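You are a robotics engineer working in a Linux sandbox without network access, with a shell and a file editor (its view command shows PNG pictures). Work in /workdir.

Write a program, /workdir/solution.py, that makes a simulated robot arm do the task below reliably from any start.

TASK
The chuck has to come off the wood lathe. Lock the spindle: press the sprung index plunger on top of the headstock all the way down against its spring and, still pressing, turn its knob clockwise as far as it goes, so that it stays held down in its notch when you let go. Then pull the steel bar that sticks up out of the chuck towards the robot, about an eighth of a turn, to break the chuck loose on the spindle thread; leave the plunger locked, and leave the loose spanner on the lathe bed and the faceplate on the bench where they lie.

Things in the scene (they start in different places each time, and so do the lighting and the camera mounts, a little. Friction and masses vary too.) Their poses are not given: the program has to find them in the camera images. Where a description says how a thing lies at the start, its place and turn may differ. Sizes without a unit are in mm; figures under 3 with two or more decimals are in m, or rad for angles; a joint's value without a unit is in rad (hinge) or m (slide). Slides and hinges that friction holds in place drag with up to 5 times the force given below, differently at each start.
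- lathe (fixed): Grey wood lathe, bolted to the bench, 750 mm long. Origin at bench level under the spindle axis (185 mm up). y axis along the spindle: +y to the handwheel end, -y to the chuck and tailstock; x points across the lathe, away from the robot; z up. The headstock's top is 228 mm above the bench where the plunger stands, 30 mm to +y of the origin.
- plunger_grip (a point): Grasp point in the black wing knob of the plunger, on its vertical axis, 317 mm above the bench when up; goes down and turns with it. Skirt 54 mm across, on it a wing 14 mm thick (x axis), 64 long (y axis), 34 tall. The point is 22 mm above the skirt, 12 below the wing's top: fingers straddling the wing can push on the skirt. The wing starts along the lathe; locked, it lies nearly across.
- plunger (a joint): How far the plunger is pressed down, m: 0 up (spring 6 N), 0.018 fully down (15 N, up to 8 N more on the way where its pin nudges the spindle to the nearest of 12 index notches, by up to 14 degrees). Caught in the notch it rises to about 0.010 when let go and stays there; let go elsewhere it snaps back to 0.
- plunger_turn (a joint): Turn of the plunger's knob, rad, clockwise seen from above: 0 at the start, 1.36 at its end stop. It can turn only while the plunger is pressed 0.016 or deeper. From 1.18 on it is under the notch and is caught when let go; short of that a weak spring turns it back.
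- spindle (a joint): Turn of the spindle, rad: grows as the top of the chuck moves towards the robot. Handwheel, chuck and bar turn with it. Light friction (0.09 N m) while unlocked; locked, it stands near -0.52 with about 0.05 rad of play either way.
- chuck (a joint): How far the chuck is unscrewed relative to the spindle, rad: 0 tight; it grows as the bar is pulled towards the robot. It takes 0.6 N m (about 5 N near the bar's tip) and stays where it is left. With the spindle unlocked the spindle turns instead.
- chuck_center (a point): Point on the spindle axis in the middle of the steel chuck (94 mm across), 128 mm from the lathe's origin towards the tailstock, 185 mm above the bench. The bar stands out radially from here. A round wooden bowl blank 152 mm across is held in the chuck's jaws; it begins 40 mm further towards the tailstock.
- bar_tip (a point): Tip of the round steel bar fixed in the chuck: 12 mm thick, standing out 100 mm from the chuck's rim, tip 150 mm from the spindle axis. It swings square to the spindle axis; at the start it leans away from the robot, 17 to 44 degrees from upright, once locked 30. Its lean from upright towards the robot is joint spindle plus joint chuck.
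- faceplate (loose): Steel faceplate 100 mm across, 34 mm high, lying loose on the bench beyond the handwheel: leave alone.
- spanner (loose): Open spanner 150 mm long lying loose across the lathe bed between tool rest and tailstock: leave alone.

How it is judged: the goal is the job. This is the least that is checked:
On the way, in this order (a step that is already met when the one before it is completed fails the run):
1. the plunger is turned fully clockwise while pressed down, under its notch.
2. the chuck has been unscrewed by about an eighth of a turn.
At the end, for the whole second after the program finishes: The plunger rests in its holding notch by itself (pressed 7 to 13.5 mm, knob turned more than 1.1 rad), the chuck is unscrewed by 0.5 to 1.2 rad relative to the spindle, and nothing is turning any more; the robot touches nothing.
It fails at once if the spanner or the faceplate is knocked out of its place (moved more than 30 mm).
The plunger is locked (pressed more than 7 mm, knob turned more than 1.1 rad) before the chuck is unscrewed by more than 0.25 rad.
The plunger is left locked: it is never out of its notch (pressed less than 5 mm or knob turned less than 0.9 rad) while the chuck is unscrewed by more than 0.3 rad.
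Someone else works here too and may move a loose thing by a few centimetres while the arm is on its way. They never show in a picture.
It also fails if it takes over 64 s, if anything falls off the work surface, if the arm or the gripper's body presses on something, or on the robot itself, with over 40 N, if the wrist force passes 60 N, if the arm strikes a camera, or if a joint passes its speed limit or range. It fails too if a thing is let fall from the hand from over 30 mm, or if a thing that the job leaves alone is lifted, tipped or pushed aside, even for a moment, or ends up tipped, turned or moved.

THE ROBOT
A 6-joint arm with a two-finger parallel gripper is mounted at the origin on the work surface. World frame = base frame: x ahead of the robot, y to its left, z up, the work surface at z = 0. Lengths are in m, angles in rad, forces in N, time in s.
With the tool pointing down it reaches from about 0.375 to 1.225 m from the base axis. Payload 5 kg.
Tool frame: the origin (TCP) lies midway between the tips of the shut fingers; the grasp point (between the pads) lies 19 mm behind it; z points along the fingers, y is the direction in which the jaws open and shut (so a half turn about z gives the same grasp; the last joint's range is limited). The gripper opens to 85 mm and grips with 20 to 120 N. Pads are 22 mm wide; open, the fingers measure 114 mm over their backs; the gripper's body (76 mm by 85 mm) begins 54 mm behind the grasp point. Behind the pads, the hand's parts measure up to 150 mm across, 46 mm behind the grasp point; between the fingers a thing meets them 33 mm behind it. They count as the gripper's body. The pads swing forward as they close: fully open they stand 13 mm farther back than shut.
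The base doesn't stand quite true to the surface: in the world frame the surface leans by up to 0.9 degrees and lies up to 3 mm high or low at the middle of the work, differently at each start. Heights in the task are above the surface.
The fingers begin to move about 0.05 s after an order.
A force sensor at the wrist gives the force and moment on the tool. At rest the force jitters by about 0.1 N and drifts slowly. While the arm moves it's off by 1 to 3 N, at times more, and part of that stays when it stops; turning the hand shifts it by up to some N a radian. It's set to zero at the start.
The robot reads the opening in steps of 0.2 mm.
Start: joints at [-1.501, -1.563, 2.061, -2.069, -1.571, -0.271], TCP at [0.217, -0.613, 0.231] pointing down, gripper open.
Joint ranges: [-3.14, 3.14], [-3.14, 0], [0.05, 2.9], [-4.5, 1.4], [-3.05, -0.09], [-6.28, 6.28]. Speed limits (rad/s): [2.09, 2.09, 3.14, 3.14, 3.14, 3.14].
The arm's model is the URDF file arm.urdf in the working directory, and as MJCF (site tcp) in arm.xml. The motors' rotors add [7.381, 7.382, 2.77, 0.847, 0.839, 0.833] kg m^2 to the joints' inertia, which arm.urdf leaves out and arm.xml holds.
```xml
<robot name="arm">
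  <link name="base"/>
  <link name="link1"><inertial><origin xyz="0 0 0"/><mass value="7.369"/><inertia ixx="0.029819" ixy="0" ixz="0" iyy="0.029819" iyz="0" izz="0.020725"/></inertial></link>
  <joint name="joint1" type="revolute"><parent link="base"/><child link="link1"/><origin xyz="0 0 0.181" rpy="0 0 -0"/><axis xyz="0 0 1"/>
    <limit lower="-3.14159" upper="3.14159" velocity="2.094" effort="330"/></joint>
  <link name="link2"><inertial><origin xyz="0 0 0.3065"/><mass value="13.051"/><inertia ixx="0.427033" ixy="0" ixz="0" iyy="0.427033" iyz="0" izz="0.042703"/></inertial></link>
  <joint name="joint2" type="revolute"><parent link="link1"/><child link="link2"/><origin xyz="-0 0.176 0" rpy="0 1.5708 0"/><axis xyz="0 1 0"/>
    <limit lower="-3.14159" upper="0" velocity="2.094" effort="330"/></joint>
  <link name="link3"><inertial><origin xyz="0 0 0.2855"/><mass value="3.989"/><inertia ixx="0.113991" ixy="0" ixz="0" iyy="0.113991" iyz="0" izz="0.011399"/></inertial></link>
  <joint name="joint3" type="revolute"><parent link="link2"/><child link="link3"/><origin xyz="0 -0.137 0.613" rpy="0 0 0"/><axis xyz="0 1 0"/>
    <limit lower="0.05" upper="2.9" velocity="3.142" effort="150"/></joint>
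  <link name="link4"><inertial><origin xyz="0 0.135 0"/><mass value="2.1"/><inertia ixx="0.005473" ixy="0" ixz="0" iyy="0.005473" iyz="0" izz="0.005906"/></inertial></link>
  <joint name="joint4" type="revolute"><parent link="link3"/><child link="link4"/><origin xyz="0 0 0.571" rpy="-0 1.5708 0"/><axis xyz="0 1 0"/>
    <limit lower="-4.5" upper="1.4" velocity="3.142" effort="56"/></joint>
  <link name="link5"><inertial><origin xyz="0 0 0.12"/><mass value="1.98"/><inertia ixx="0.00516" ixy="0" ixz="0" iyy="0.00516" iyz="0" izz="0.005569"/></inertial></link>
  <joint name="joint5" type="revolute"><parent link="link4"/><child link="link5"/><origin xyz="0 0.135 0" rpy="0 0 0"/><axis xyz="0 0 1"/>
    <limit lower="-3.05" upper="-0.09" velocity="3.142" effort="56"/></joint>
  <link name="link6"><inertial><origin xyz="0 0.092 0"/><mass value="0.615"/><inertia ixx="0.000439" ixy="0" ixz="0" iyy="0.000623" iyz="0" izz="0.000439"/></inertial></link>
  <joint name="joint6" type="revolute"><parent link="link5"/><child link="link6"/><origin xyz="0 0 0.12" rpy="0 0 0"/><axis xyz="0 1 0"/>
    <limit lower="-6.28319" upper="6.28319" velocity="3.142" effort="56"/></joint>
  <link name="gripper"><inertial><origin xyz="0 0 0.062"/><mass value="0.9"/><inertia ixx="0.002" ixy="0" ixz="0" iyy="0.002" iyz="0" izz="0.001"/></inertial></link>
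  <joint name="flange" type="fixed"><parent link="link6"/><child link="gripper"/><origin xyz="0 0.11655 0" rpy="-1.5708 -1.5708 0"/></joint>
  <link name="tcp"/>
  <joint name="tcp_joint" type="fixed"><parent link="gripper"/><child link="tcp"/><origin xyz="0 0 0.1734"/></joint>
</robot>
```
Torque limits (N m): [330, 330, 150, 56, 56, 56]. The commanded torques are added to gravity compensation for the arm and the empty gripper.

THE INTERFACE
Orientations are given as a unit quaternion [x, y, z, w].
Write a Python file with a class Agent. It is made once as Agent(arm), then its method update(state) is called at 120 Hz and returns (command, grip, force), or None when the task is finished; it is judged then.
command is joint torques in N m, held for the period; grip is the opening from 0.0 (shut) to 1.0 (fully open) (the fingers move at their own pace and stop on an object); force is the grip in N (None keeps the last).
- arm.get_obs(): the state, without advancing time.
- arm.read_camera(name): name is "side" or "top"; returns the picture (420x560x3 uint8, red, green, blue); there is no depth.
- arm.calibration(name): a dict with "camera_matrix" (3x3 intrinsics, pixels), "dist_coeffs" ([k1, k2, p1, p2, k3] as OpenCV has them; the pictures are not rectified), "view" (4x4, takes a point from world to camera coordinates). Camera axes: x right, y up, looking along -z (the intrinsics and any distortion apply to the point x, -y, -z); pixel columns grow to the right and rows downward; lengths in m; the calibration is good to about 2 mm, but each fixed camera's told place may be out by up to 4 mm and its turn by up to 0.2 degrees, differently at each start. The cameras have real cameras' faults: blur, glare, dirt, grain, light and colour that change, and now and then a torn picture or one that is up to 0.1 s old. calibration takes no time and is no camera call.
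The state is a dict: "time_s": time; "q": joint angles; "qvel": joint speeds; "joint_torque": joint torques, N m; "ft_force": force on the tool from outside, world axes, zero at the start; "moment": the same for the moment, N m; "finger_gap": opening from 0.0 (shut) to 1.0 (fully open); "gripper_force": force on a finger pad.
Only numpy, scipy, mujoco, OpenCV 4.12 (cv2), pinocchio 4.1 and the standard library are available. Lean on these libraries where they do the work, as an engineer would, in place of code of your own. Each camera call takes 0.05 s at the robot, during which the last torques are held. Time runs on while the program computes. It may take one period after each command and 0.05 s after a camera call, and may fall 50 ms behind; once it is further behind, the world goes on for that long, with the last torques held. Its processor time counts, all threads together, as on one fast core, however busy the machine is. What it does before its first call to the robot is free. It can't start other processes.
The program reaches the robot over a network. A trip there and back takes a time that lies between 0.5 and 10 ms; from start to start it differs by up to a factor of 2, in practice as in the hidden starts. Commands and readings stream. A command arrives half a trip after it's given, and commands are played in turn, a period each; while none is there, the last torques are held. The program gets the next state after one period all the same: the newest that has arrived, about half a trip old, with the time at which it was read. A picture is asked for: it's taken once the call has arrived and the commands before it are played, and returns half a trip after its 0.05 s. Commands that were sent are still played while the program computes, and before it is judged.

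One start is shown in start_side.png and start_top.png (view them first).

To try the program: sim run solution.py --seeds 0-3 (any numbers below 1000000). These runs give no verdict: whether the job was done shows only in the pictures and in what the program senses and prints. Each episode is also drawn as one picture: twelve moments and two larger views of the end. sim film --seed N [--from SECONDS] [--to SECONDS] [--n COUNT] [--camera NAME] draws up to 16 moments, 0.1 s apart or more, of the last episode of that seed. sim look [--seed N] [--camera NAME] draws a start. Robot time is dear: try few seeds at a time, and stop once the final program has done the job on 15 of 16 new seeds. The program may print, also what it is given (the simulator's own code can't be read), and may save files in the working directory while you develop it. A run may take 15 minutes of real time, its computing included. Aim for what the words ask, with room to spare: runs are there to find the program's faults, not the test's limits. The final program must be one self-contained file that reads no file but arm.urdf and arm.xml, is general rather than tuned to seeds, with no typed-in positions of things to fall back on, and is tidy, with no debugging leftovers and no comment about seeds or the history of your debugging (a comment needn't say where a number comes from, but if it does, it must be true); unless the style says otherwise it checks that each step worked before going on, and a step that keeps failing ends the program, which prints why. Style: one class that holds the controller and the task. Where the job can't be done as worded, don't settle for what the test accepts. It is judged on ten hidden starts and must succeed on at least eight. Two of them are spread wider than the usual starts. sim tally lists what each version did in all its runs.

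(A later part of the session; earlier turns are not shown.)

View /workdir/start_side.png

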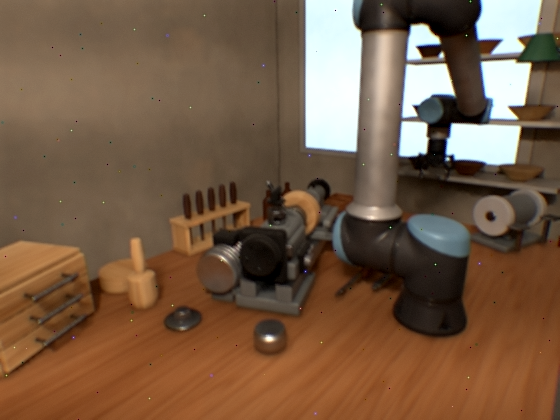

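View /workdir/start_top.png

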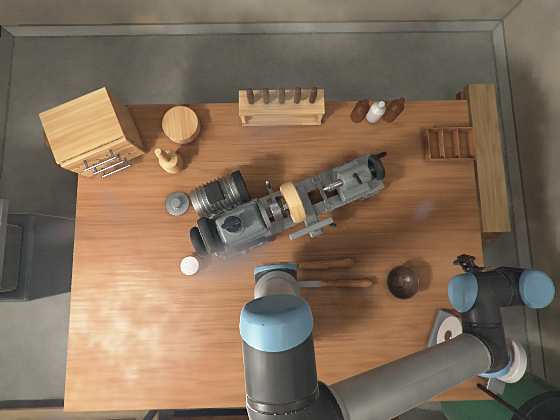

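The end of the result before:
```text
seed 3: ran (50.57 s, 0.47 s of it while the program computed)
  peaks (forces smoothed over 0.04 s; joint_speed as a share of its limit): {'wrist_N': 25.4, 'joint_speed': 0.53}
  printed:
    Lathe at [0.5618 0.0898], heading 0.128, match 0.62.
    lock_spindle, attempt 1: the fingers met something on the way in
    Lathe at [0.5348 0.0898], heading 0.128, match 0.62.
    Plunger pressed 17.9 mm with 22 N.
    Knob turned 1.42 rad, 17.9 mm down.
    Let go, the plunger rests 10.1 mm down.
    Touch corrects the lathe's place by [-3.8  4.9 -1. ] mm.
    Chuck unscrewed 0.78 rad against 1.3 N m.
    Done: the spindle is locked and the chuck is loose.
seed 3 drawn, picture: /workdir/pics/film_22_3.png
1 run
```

```bash
cd /workdir; sim run solution.py --seeds 2000-2007 | tee dev/f1.txt
```

```text
seed 2000: ran (40.43 s, 0.28 s of it while the program computed)
  peaks (forces smoothed over 0.04 s; joint_speed as a share of its limit): {'wrist_N': 26.04, 'joint_speed': 0.4}
  printed:
    Lathe at [ 0.5759 -0.0561], heading 0.137, match 0.56.
    Plunger pressed 17.8 mm with 22 N.
    Knob turned 1.42 rad, 17.8 mm down.
    Let go, the plunger rests 9.9 mm down.
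    Touch corrects the lathe's place by [-0.6  6.6  2.5] mm.
    Chuck unscrewed 0.78 rad against 0.9 N m.
    Done: the spindle is locked and the chuck is loose.
seed 2001: ran (41.06 s, 0.26 s of it while the program computed)
  peaks (forces smoothed over 0.04 s; joint_speed as a share of its limit): {'wrist_N': 25.92, 'joint_speed': 0.41}
  printed:
    Lathe at [0.5313 0.007 ], heading 0.255, match 0.59.
    Plunger pressed 17.8 mm with 22 N.
    Knob turned 1.41 rad, 17.8 mm down.
    Let go, the plunger rests 9.9 mm down.
    Touch corrects the lathe's place by [-0.8  4.5 -3. ] mm.
    Chuck unscrewed 0.78 rad against 0.5 N m.
    Done: the spindle is locked and the chuck is loose.
seed 2002: ran (40.38 s, 0.19 s of it while the program computed)
  peaks (forces smoothed over 0.04 s; joint_speed as a share of its limit): {'wrist_N': 25.9, 'joint_speed': 0.57}
  printed:
    Lathe at [0.5195 0.1323], heading -0.099, match 0.53.
    Plunger pressed 17.8 mm with 22 N.
    Knob turned 1.41 rad, 17.9 mm down.
    Let go, the plunger rests 10.1 mm down.
    Touch corrects the lathe's place by [-0.9 -2.1  1.1] mm.
    Chuck unscrewed 0.78 rad against 0.9 N m.
    Done: the spindle is locked and the chuck is loose.
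seed 2003: ran (40.95 s, 0.33 s of it while the program computed)
  peaks (forces smoothed over 0.04 s; joint_speed as a share of its limit): {'wrist_N': 25.39, 'joint_speed': 0.54}
  printed:
    Lathe at [0.4858 0.1199], heading 0.189, match 0.64.
    Plunger pressed 17.8 mm with 22 N.
    Knob turned 1.41 rad, 17.8 mm down.
    Let go, the plunger rests 9.9 mm down.
    Touch corrects the lathe's place by [ 0.7  0.9 -3.4] mm.
    Chuck unscrewed 0.78 rad against 0.7 N m.
    Done: the spindle is locked and the chuck is loose.
seed 2004: ran (40.38 s, 0.26 s of it while the program computed)
  peaks (forces smoothed over 0.04 s; joint_speed as a share of its limit): {'wrist_N': 25.01, 'joint_speed': 0.57}
  printed:
    Lathe at [0.5838 0.1187], heading -0.067, match 0.62.
    Plunger pressed 17.9 mm with 22 N.
    Knob turned 1.41 rad, 17.9 mm down.
    Let go, the plunger rests 10.0 mm down.
    Touch corrects the lathe's place by [0.2 0.5 1.6] mm.
    Chuck unscrewed 0.79 rad against 0.4 N m.
    Done: the spindle is locked and the chuck is loose.
seed 2005: ran (40.63 s, 0.29 s of it while the program computed)
  peaks (forces smoothed over 0.04 s; joint_speed as a share of its limit): {'wrist_N': 28.88, 'joint_speed': 0.58}
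  printed:
    Lathe at [0.5409 0.1813], heading 0.061, match 0.55.
    Plunger pressed 17.8 mm with 22 N.
    Knob turned 1.41 rad, 17.8 mm down.
    Let go, the plunger rests 9.9 mm down.
    Touch corrects the lathe's place by [-1.6 -1.3  2.2] mm.
    Chuck unscrewed 0.79 rad against 0.5 N m.
    Done: the spindle is locked and the chuck is loose.
seed 2006: ran (41.07 s, 0.23 s of it while the program computed)
  peaks (forces smoothed over 0.04 s; joint_speed as a share of its limit): {'wrist_N': 25.98, 'joint_speed': 0.57}
  printed:
    Lathe at [0.4603 0.1571], heading 0.264, match 0.63.
    Plunger pressed 17.8 mm with 22 N.
    Knob turned 1.41 rad, 17.8 mm down.
    Let go, the plunger rests 10.0 mm down.
    Touch corrects the lathe's place by [-6.2  3.2 -3.3] mm.
    Chuck unscrewed 0.78 rad against 0.9 N m.
    Done: the spindle is locked and the chuck is loose.
seed 2007: ran (40.28 s, 0.3 s of it while the program computed)
  peaks (forces smoothed over 0.04 s; joint_speed as a share of its limit): {'wrist_N': 24.77, 'joint_speed': 0.54}
  printed:
    Lathe at [0.5408 0.02  ], heading -0.330, match 0.64.
    Plunger pressed 17.8 mm with 22 N.
    Knob turned 1.41 rad, 17.8 mm down.
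    Let go, the plunger rests 9.9 mm down.
    Touch corrects the lathe's place by [-1.7 -0.4  0.5] mm.
    Chuck unscrewed 0.79 rad against 0.8 N m.
    Done: the spindle is locked and the chuck is loose.
seed 2000 drawn, picture: /workdir/pics/film_30_2000.png
seed 2001 drawn, picture: /workdir/pics/film_30_2001.png
seed 2002 drawn, picture: /workdir/pics/film_30_2002.png
seed 2003 drawn, picture: /workdir/pics/film_30_2003.png
seed 2004 drawn, picture: /workdir/pics/film_30_2004.png
seed 2005 drawn, picture: /workdir/pics/film_30_2005.png
seed 2006 drawn, picture: /workdir/pics/film_30_2006.png
seed 2007 drawn, picture: /workdir/pics/film_30_2007.png
8 run
```

```bash
cd /workdir; sim run solution.py --seeds 2008-2015 | tee dev/f2.txt | grep -v drawn; sim tally; python - <<'E'
import cv2,glob,numpy as np
T=[];U=[]
for s in range(2000,2016):
    im=cv2.imread(glob.glob(f'pics/film_*_{s}.png')[0])
    T.append(cv2.resize(im[675+130:675+360,600+130:600+410],None,fx=1.6,fy=1.6,interpolation=cv2.INTER_CUBIC))
    a=im[:225,:300]; 
    U.append(cv2.resize(im[675+130:675+330,150:450],None,fx=1.5,fy=1.5,interpolation=cv2.INTER_CUBIC))
for n,X in (('side',T),('top',U)): cv2.imwrite(f'pics/end_{n}.png',np.vstack([np.hstack(X[i*4:i*4+4]) for i in range(4)]))
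E
```

View /workdir/pics/end_side.png

View /workdir/pics/end_top.png

```bash
cd /workdir; sed -n 60,350p solution.py
```

```text
seed 2008: ran (40.95 s, 0.23 s of it while the program computed)
  peaks (forces smoothed over 0.04 s; joint_speed as a share of its limit): {'wrist_N': 26.43, 'joint_speed': 0.52}
  printed:
    Lathe at [0.5732 0.0885], heading 0.173, match 0.65.
    Plunger pressed 17.9 mm with 23 N.
    Knob turned 1.41 rad, 17.9 mm down.
    Let go, the plunger rests 10.0 mm down.
    Touch corrects the lathe's place by [ 2.5  4.9 -2.3] mm.
    Chuck unscrewed 0.79 rad against 0.3 N m.
    Done: the spindle is locked and the chuck is loose.
seed 2009: ran (40.52 s, 0.19 s of it while the program computed)
  peaks (forces smoothed over 0.04 s; joint_speed as a share of its limit): {'wrist_N': 25.71, 'joint_speed': 0.41}
  printed:
    Lathe at [0.4601 0.03  ], heading 0.276, match 0.63.
    Plunger pressed 17.8 mm with 23 N.
    Knob turned 1.41 rad, 17.9 mm down.
    Let go, the plunger rests 10.0 mm down.
    Touch corrects the lathe's place by [ 3.4 -1.6  1.2] mm.
    Chuck unscrewed 0.78 rad against 0.8 N m.
    Done: the spindle is locked and the chuck is loose.
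seed 2010: ran (40.85 s, 0.3 s of it while the program computed)
  peaks (forces smoothed over 0.04 s; joint_speed as a share of its limit): {'wrist_N': 25.85, 'joint_speed': 0.57}
  printed:
    Lathe at [0.4128 0.1229], heading 0.031, match 0.57.
    Plunger pressed 17.8 mm with 22 N.
    Knob turned 1.41 rad, 17.8 mm down.
    Let go, the plunger rests 10.0 mm down.
    Touch corrects the lathe's place by [ 4.4 -0.8 -2.9] mm.
    Chuck unscrewed 0.78 rad against 1.0 N m.
    Done: the spindle is locked and the chuck is loose.
seed 2011: ran (41.72 s, 0.18 s of it while the program computed)
  peaks (forces smoothed over 0.04 s; joint_speed as a share of its limit): {'wrist_N': 39.57, 'joint_speed': 0.45}
  printed:
    Lathe at [0.5301 0.0509], heading 0.279, match 0.61.
    Plunger pressed 17.8 mm with 22 N.
    Knob turned 1.42 rad, 17.8 mm down.
    Let go, the plunger rests 9.8 mm down.
    Touch corrects the lathe's place by [-1.9  5.8 -0.3] mm.
    Chuck unscrewed 0.79 rad against 0.3 N m.
    Done: the spindle is locked and the chuck is loose.
seed 2012: ran (40.45 s, 0.31 s of it while the program computed)
  peaks (forces smoothed over 0.04 s; joint_speed as a share of its limit): {'wrist_N': 26.13, 'joint_speed': 0.5}
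  printed:
    Lathe at [ 0.5141 -0.0238], heading -0.370, match 0.64.
    Plunger pressed 17.8 mm with 23 N.
    Knob turned 1.42 rad, 17.8 mm down.
    Let go, the plunger rests 9.9 mm down.
    Touch corrects the lathe's place by [ 4.3  8.1 -0.9] mm.
    Chuck unscrewed 0.78 rad against 0.9 N m.
    Done: the spindle is locked and the chuck is loose.
seed 2013: ran (40.48 s, 0.33 s of it while the program computed)
  peaks (forces smoothed over 0.04 s; joint_speed as a share of its limit): {'wrist_N': 26.06, 'joint_speed': 0.55}
  printed:
    Lathe at [0.5823 0.072 ], heading -0.015, match 0.61.
    Plunger pressed 17.8 mm with 22 N.
    Knob turned 1.41 rad, 17.8 mm down.
    Let go, the plunger rests 10.0 mm down.
    Touch corrects the lathe's place by [2.5 5.7 0.1] mm.
    Chuck unscrewed 0.78 rad against 0.8 N m.
    Done: the spindle is locked and the chuck is loose.
seed 2014: ran (40.26 s, 0.31 s of it while the program computed)
  peaks (forces smoothed over 0.04 s; joint_speed as a share of its limit): {'wrist_N': 25.82, 'joint_speed': 0.57}
  printed:
    Lathe at [0.5909 0.1601], heading 0.255, match 0.53.
    Plunger pressed 17.8 mm with 23 N.
    Knob turned 1.41 rad, 17.8 mm down.
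    Let go, the plunger rests 9.8 mm down.
    Touch corrects the lathe's place by [0.6 1.9 2.4] mm.
    Chuck unscrewed 0.78 rad against 0.7 N m.
    Done: the spindle is locked and the chuck is loose.
seed 2015: ran (41.14 s, 0.24 s of it while the program computed)
  peaks (forces smoothed over 0.04 s; joint_speed as a share of its limit): {'wrist_N': 25.95, 'joint_speed': 0.42}
  printed:
    Lathe at [ 0.468  -0.0189], heading 0.520, match 0.58.
    Plunger pressed 17.9 mm with 22 N.
    Knob turned 1.41 rad, 17.8 mm down.
    Let go, the plunger rests 9.9 mm down.
    Touch corrects the lathe's place by [-2.8  4.9 -2.2] mm.
    Chuck unscrewed 0.78 rad against 0.5 N m.
    Done: the spindle is locked and the chuck is loose.
8 run
version 1, dev/capture.py: 2 runs, on seeds 0-1; peak wrist force 0 N, highest fall 0 mm, largest shift of a thing to be left alone 0 mm
version 2, dev/capture.py: 14 runs, on seeds 2-15; peak wrist force 0 N, highest fall 0 mm, largest shift of a thing to be left alone 0 mm
version 3, dev/logged.py: 1 runs, on seeds 2; peak wrist force 25 N, highest fall 0 mm, largest shift of a thing to be left alone 0 mm
version 4, dev/logged.py: 4 runs, on seeds 7-9,11; peak wrist force 26 N, highest fall 0 mm, largest shift of a thing to be left alone 0 mm
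version 5, dev/fault.py: 1 runs, on seeds 3; peak wrist force 25 N, highest fall 0 mm, largest shift of a thing to be left alone 0 mm
version 6, solution.py as it stands: 16 runs, on seeds 2000-2015; peak wrist force 40 N, highest fall 0 mm, largest shift of a thing to be left alone 0 mm
```

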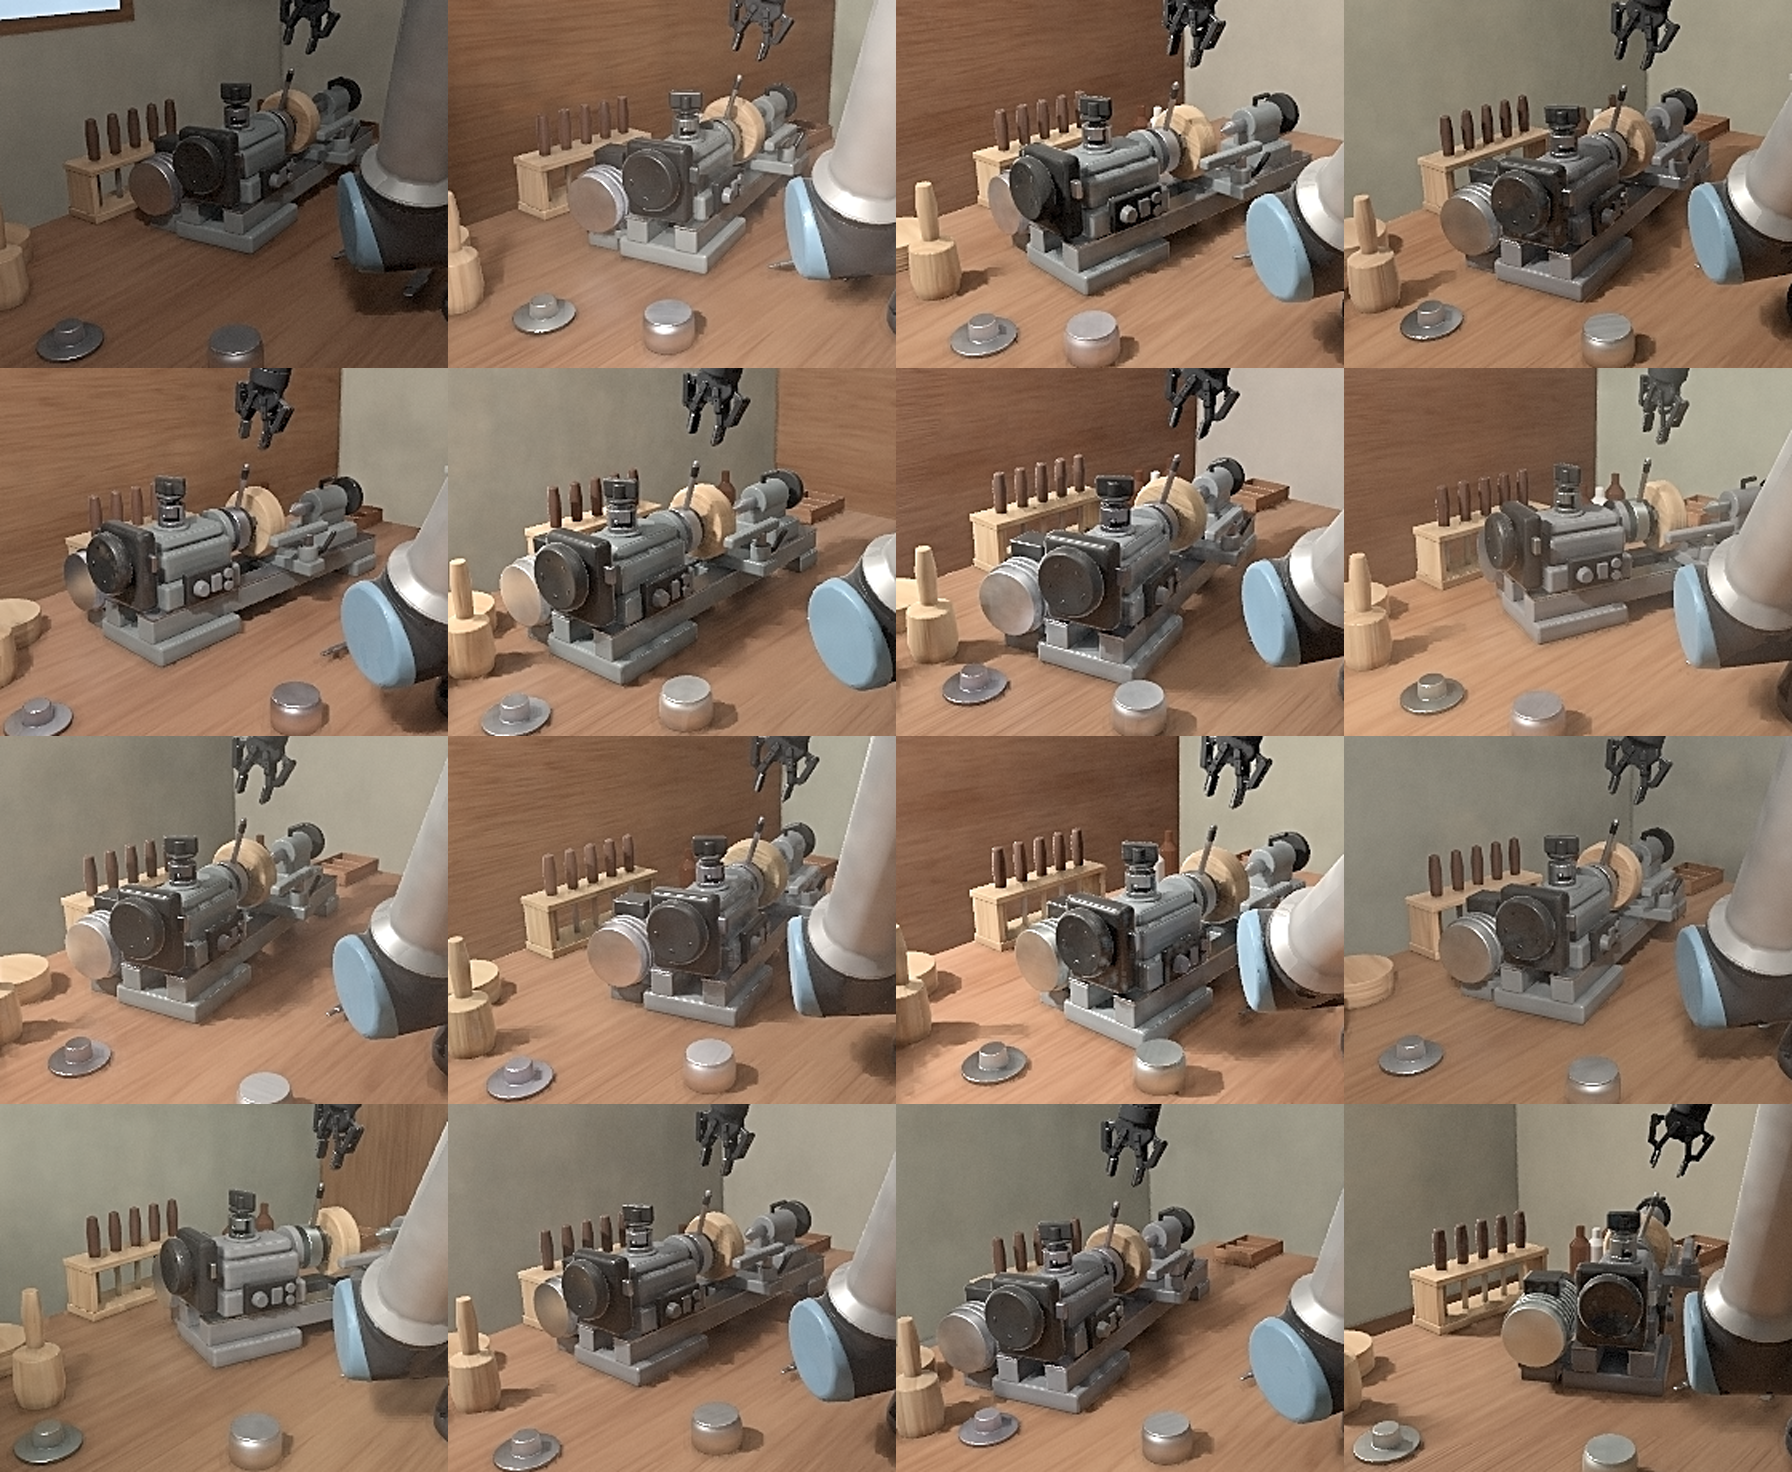

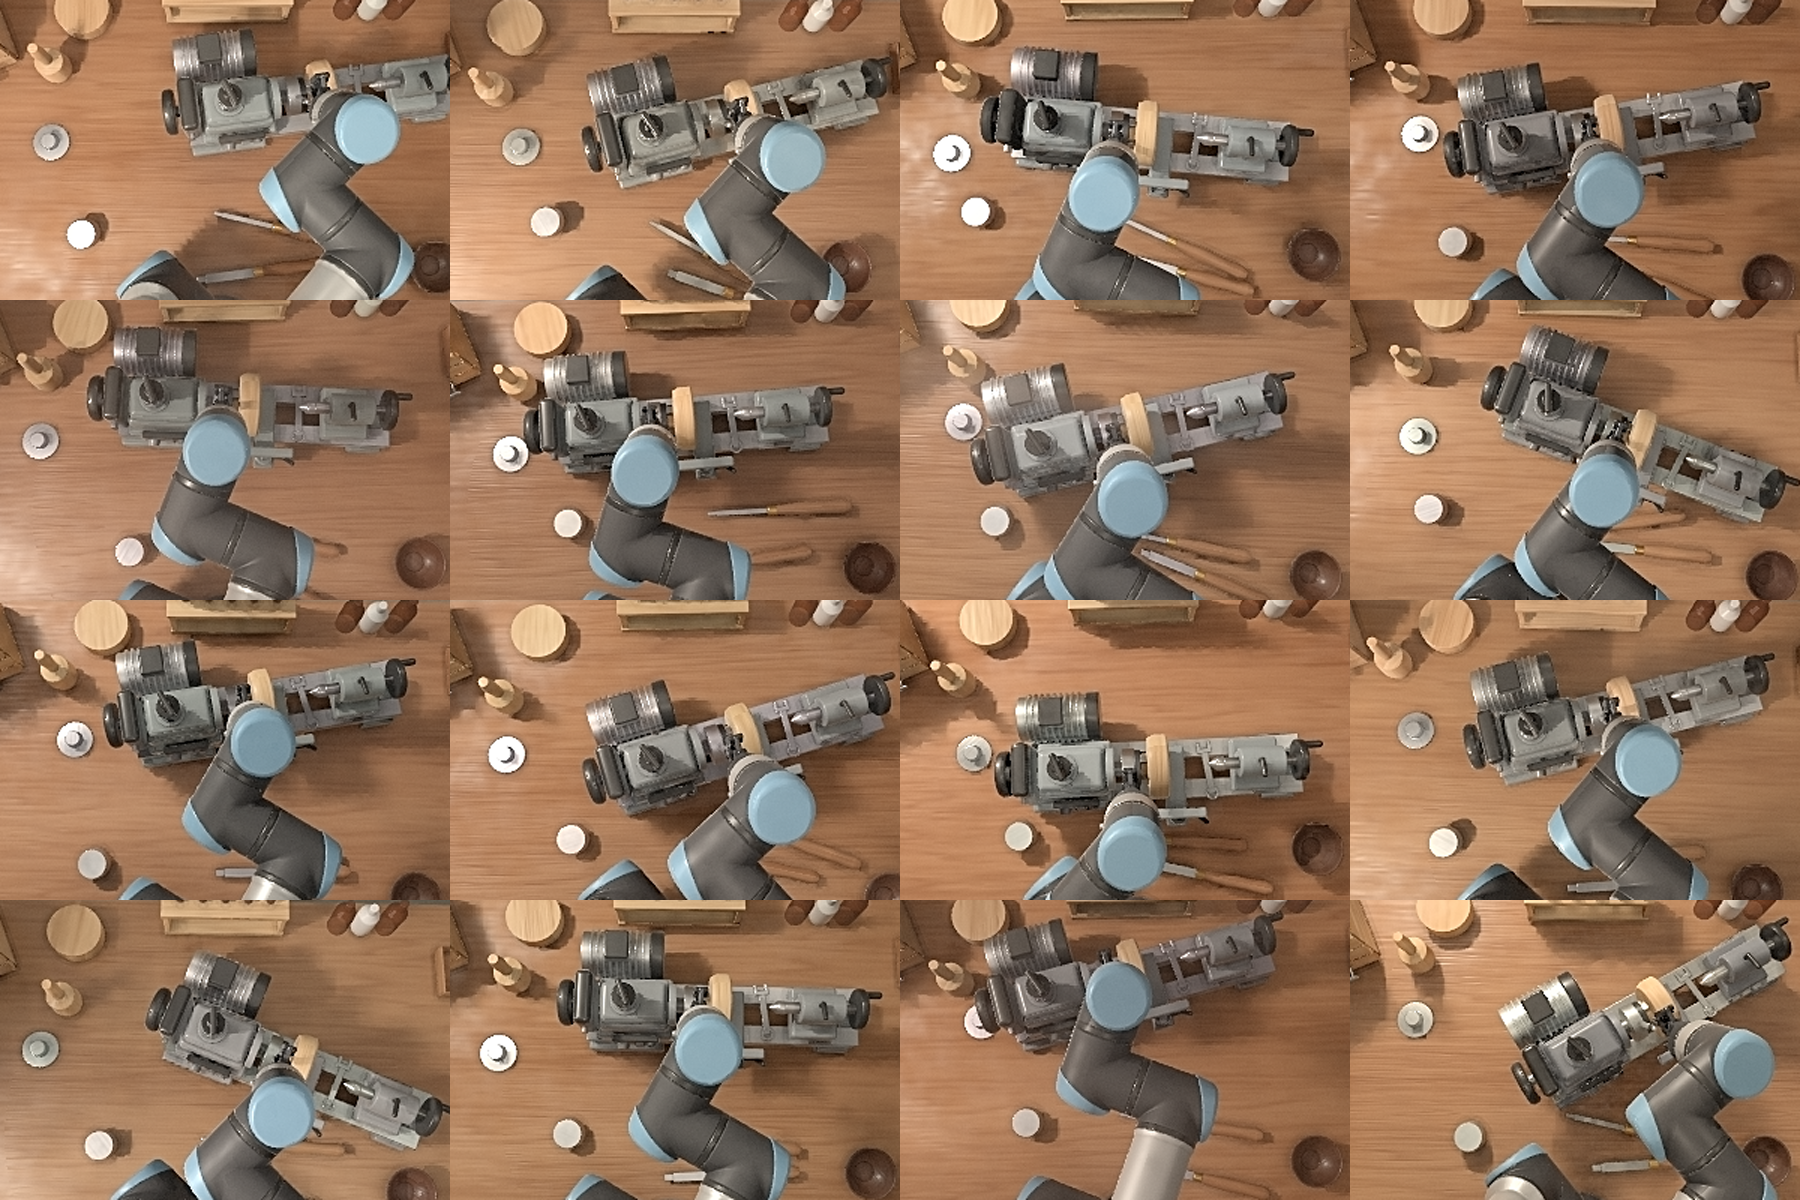

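```text
    ("z", (0.0, 0.030, 0.027, 0.287, 0.295), DARK),                 # knob skirt
    ("box", (-0.007, 0.007, -0.002, 0.062, 0.295, 0.329), DARK),    # knob wing
]
MIN_MATCH = 0.35            # least correlation between model and picture

# Control.
KP, KD, KI = 400.0, 36.0, 1200.0    # joint servo, per unit of inertia
ADMITTANCE = 0.0012         # m/s of yield per N of force error
YIELD_SPEED = 0.012
TOUCH_FORCE = 2.5           # well below the plunger spring's preload
PRESS_FORCE = 24.0          # holds the plunger on its bottom stop
FORCE_LIMIT = 52.0
TRAVEL_Z = 0.44             # TCP height that clears the whole lathe
ATTEMPTS = 3
TIME_LIMIT = 62.0


class Agent:
    """Servo, vision and task. Task steps are generators that yield one command per period;
    a step that finds it has not worked raises RuntimeError with the reason."""

    def __init__(self, arm):
        cv2.setNumThreads(1)
        self.arm = arm
        self.model = mujoco.MjModel.from_xml_path("arm.xml")
        self.model.opt.gravity[:] = 0       # the robot compensates gravity itself
        self.model.opt.disableflags |= mujoco.mjtDisableBit.mjDSBL_CONSTRAINT
        self.data = mujoco.MjData(self.model)
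        self.parts = [(self.vertices(kind, size), look) for kind, size, look in LATHE_PARTS]
        self.state = self.tcp = self.tcp_rot = None
        self.gap = STROKE
        self.wrench = np.zeros(6)           # filtered force and moment
        self.wrench_zero = np.zeros(6)
        self.origin = self.axes = None      # the lathe's frame
        self.lookout = None                 # a pose that leaves the camera's view free
        self.lean = LOCKED_LEAN             # the bar's lean once the spindle is locked
        self.program = self.run()

    def update(self, state):
        self.state = state
        self.wrench += 0.25 * (np.r_[state["ft_force"], state["moment"]] - self.wrench)
        self.tcp, self.tcp_rot, _ = self.kinematics(state["q"])
        if state["time_s"] > TIME_LIMIT:
            print("Stopped: out of time.")
            return None
        torque = next(self.program, None)
        return None if torque is None else (torque, self.gap / STROKE, GRIP_FORCE)

    # ------------------------------------------------------------------ task

    def run(self):
        self.reset_servo()
        self.lookout = np.r_[self.pos[:2], TRAVEL_Z], self.rot
        for step in (self.lock_spindle, self.loosen_chuck):
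            for attempt in range(ATTEMPTS):
                try:
                    yield from step()
                    break
                except RuntimeError as reason:
                    print(f"{step.__name__}, attempt {attempt + 1}: {reason}")
                    yield from self.withdraw()
            else:
                print(f"Stopped: {step.__name__} keeps failing.")
                break
        else:
            print("Done: the spindle is locked and the chuck is loose.")
        yield from self.hold(0.4)
        yield np.zeros(6)

    def find_lathe(self):
        """Look at the lathe, with the arm at rest on gravity compensation meanwhile."""
        if np.linalg.norm((self.pos - self.lookout[0])[:2]) > 0.05:
            yield from self.travel(*self.lookout)
            yield from self.hold(0.4)
        yield np.zeros(6)
        frames = [self.arm.read_camera("top") for _ in range(7)]
        pose, match = self.fit_lathe(np.median(frames, axis=0), self.arm.calibration("top"))
        yield np.zeros(6)
        self.reset_servo()
        if match < MIN_MATCH:
            raise RuntimeError(f"no lathe in the picture (match {match:.2f})")
        self.origin = np.r_[pose[:2], 0.0]
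        self.axes = self.turned(EZ, pose[2])
        print(f"Lathe at {pose[:2].round(4)}, heading {pose[2]:.3f}, match {match:.2f}.")

    def lock_spindle(self):
        """Press the plunger, turn it into its notch, and learn the lathe's exact place from it."""
        if self.origin is None:
            yield from self.find_lathe()
        skirt = self.origin + self.axes @ SKIRT
        rot = self.hand_rotation(0.0)
        yield from self.travel(skirt + 0.055 * EZ, rot)
        try:
            yield from self.approach(skirt + 0.013 * EZ)
            yield from self.grasp(WING_THICKNESS)
        except RuntimeError:
            self.origin = None              # the knob is not where it was seen: look again
            raise
        yield from self.set_gap(STRADDLE_GAP)
        top = yield from self.touch_down(0.025)
        yield from self.grasp(WING_THICKNESS, keep_zero=True)
        yield from self.press_plunger(top)
        before = self.tcp.copy(), self.tcp_rot[:, 1].copy()
        yield from self.turn_knob(top)
        after = self.tcp.copy(), self.tcp_rot[:, 1].copy()
        yield from self.check_notch(top)

        # The plunger's axis lies in the jaws' mid-plane both before and after the turn.
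        centre = np.linalg.solve([n[:2] for _, n in (before, after)],
                                 [n[:2] @ p[:2] for p, n in (before, after)])
        shift = np.r_[centre, top] - skirt
        self.origin = self.origin + shift
        print(f"Touch corrects the lathe's place by {(1000 * shift).round(1)} mm.")
        yield from self.withdraw()

    def press_plunger(self, top):
        """Push until the plunger bottoms; the push grows only while the plunger is held up."""
        push = PRESS_FORCE + 3.0
        for _ in range(round(7.0 / DT)):
            yield self.servo(soft=np.eye(3), want=push * EZ)
            depth = top - self.tcp[2]
            if depth > PLUNGER_TRAVEL - 0.0015 and self.force[2] > PRESS_FORCE - 2.0:
                print(f"Plunger pressed {1000 * depth:.1f} mm with {self.force[2]:.0f} N.")
                return
            if self.force[2] > push - 5.0:
                push = min(push + 12.0 * DT, FORCE_LIMIT - 4.0)
        raise RuntimeError(f"the plunger went down only {1000 * depth:.1f} mm")

    def turn_knob(self, top):
        """Turn clockwise up to the end stop, pressing all the while."""
        start, zero = self.rot, self.wrench[5]
        pressing = dict(soft=np.eye(3), want=PRESS_FORCE * EZ)

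        def at_stop():
            return self.wrench[5] - zero > 0.6

        stopped = False
        for angle, duration in ((KNOB_STOP - 0.08, 2.6), (KNOB_STOP + 0.25, 2.2)):
            if not stopped:
                stopped = yield from self.move(self.pos, self.turned(EZ, -angle) @ start,
                                               duration, until=at_stop, **pressing)
        yield from self.hold(0.2, **pressing)
        turn = -Rotation.from_matrix(self.tcp_rot @ start.T).as_rotvec()[2]
        print(f"Knob turned {turn:.2f} rad, {1000 * (top - self.tcp[2]):.1f} mm down.")
        if not stopped or turn < KNOB_STOP - 0.06:
            yield from self.move(self.pos, start, 2.0, **pressing)
            raise RuntimeError("the knob did not reach its end stop")
        yield from self.move(self.pos, self.turned(EZ, 0.03) @ self.tcp_rot, 0.3, **pressing)

    def check_notch(self, top):
        """Let the plunger rise, leave it to itself, and feel how far down it has stayed."""
        yield from self.hold(1.6, soft=np.eye(3), want=4.0 * EZ)
        yield from self.set_gap(STRADDLE_GAP)
        yield from self.move(np.r_[self.pos[:2], top + 0.003], self.rot, 0.7)
        depth = top - (yield from self.touch_down(0.020))
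        print(f"Let go, the plunger rests {1000 * depth:.1f} mm down.")
        if not 0.007 < depth < 0.0135:
            raise RuntimeError("the plunger is not in its notch")

    def loosen_chuck(self):
        """Grip the bar end-on and swing it towards the robot."""
        pos, rot = self.bar_pose(self.lean)
        yield from self.travel(pos - 0.065 * rot[:, 2], rot)
        yield from self.approach(pos)
        yield from self.grasp(BAR_THICKNESS)

        # Hand and bar swing together; the hand yields along the bar and along the spindle.
        centre = self.origin + self.axes @ CHUCK
        swing = LOCKED_LEAN + SPINDLE_PLAY + UNSCREW - self.measured_lean()
        torques = []
        for step in swing * np.diff(self.ramp(1.0 + 4.0 * abs(swing))):
            turn, jaw = -step * self.axes[:, 1], self.rot[:, 1]
            yield self.servo(np.cross(turn, self.pos - centre), turn,
                             soft=np.eye(3) - np.outer(jaw, jaw))
            self.lean = self.measured_lean()
            if np.linalg.norm(self.force) > FORCE_LIMIT:
                raise RuntimeError("the bar does not give")
            if abs(self.opening - BAR_THICKNESS) > 0.006:
                raise RuntimeError("the bar slipped out of the jaws")
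            torques.append(abs(self.force @ jaw) * BAR_GRASP_RADIUS)
        yield from self.hold(0.6, soft=np.eye(3))
        self.lean = self.measured_lean()
        unscrewed = self.lean - LOCKED_LEAN - SPINDLE_PLAY
        print(f"Chuck unscrewed {unscrewed:.2f} rad against {np.median(torques):.1f} N m.")
        if abs(unscrewed - UNSCREW) > 0.15:
            raise RuntimeError("the bar did not come far enough")
        yield from self.withdraw()

    def hand_rotation(self, lean):
        """Fingers towards the spindle axis from a lean, jaws across the lathe."""
        down = np.column_stack([EY, EX, -EZ])
        return self.axes @ self.turned(EY, -lean) @ down

    def bar_pose(self, lean):
        rot = self.hand_rotation(lean)
        return self.origin + self.axes @ CHUCK - (BAR_GRASP_RADIUS - PAD_DEPTH) * rot[:, 2], rot

    def measured_lean(self):
        pads = self.tcp - PAD_DEPTH * self.tcp_rot[:, 2]
        x, _, z = self.axes.T @ (pads - self.origin) - CHUCK
        return np.arctan2(-x, z)

    # ---------------------------------------------------------------- skills

    def travel(self, pos, rot):
        """Rise clear of the lathe, swing round the base, and come down to a pose."""
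        if self.pos[2] < TRAVEL_Z - 0.01:
            yield from self.move(np.r_[self.pos[:2], TRAVEL_Z], self.rot,
                                 0.4 + 4.0 * (TRAVEL_Z - self.pos[2]))
        above = np.r_[pos[:2], TRAVEL_Z]
        start = self.q_ref.copy()
        guess = start.copy()
        guess[0] += np.arctan2(pos[1], pos[0]) - np.arctan2(self.pos[1], self.pos[0])
        facing = self.kinematics(guess)[1]
        guess[5] -= Rotation.from_matrix(rot @ facing.T).as_rotvec()[2]
        goal = self.inverse_kinematics(above, rot, guess, 40)
        if np.linalg.norm(self.kinematics(goal)[0] - above) > 0.001:
            raise RuntimeError("the place is out of reach")
        self.gap = APPROACH_GAP
        for s in self.ramp(0.7 + 1.1 * np.abs(goal - start).max()):
            yield self.servo(*self.offset_to(*self.kinematics(start + s * (goal - start))[:2]))
        yield from self.move(pos, rot, 0.4 + 5.0 * abs(TRAVEL_Z - pos[2]))

    def approach(self, pos):
        """Move in slowly, giving up if the fingers land on something."""
        yield from self.tare()
        blocked = yield from self.move(pos, self.rot, 40.0 * np.linalg.norm(pos - self.pos),
                                       until=lambda: np.linalg.norm(self.force) > 10.0)
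        if blocked:
            raise RuntimeError("the fingers met something on the way in")

    def grasp(self, thickness, keep_zero=False):
        """Close slowly, letting the hand centre itself on the thing between the jaws."""
        if not keep_zero:
            yield from self.tare()
        soft = np.outer(self.rot[:, 1], self.rot[:, 1])
        while self.gap > thickness - 0.003:
            if abs(self.force @ self.rot[:, 1]) < 6.0:
                self.gap -= 0.025 * DT
            yield self.servo(soft=soft)
        self.gap = 0.0
        yield from self.hold(0.5, soft=soft)
        if abs(self.opening - thickness) > 0.004:
            raise RuntimeError(f"the jaws closed to {1000 * self.opening:.1f} mm, "
                               f"not {1000 * thickness:.0f} mm")

    def touch_down(self, reach):
        """Lower the fingertips until they touch; returns the TCP's height there."""
        yield from self.tare()
        speed = 0.010
        for _ in range(round(reach / speed / DT)):
            yield self.servo(-speed * DT * EZ)
            if self.force[2] > TOUCH_FORCE:
                yield from self.hold(0.3, soft=np.outer(EZ, EZ), want=TOUCH_FORCE * EZ)
                if self.force[2] > 0.6 * TOUCH_FORCE:       # still there at rest: not noise
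                    return self.tcp[2]
        raise RuntimeError("the fingertips did not find the knob's skirt")

    def withdraw(self):
        """Unload the hand, let go, and back away along the fingers."""
        if self.gap < STRADDLE_GAP:
            yield from self.hold(0.3, soft=np.eye(3))
        yield from self.set_gap(APPROACH_GAP)
        yield from self.move(self.pos - 0.08 * self.rot[:, 2], self.rot, 0.9)

    def set_gap(self, gap):
        self.gap = gap
        for _ in range(round(1.0 / DT)):
            if abs(self.opening - gap) < 0.003:
                break
            yield self.servo()

    def tare(self):
        yield from self.hold(0.25)
        self.wrench_zero = self.wrench.copy()

    def hold(self, duration, **compliance):
        for _ in range(round(duration / DT)):
            yield self.servo(**compliance)

    def move(self, pos, rot, duration, until=None, **compliance):
        """Move the TCP in a straight line; returns whether `until` stopped it."""
        shift, turn = self.offset_to(pos, rot)
        for step in np.diff(self.ramp(duration)):
            yield self.servo(step * shift, step * turn, **compliance)
            if until and until():
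                return True
        return False

    def offset_to(self, pos, rot):
        return pos - self.pos, Rotation.from_matrix(rot @ self.rot.T).as_rotvec()
```

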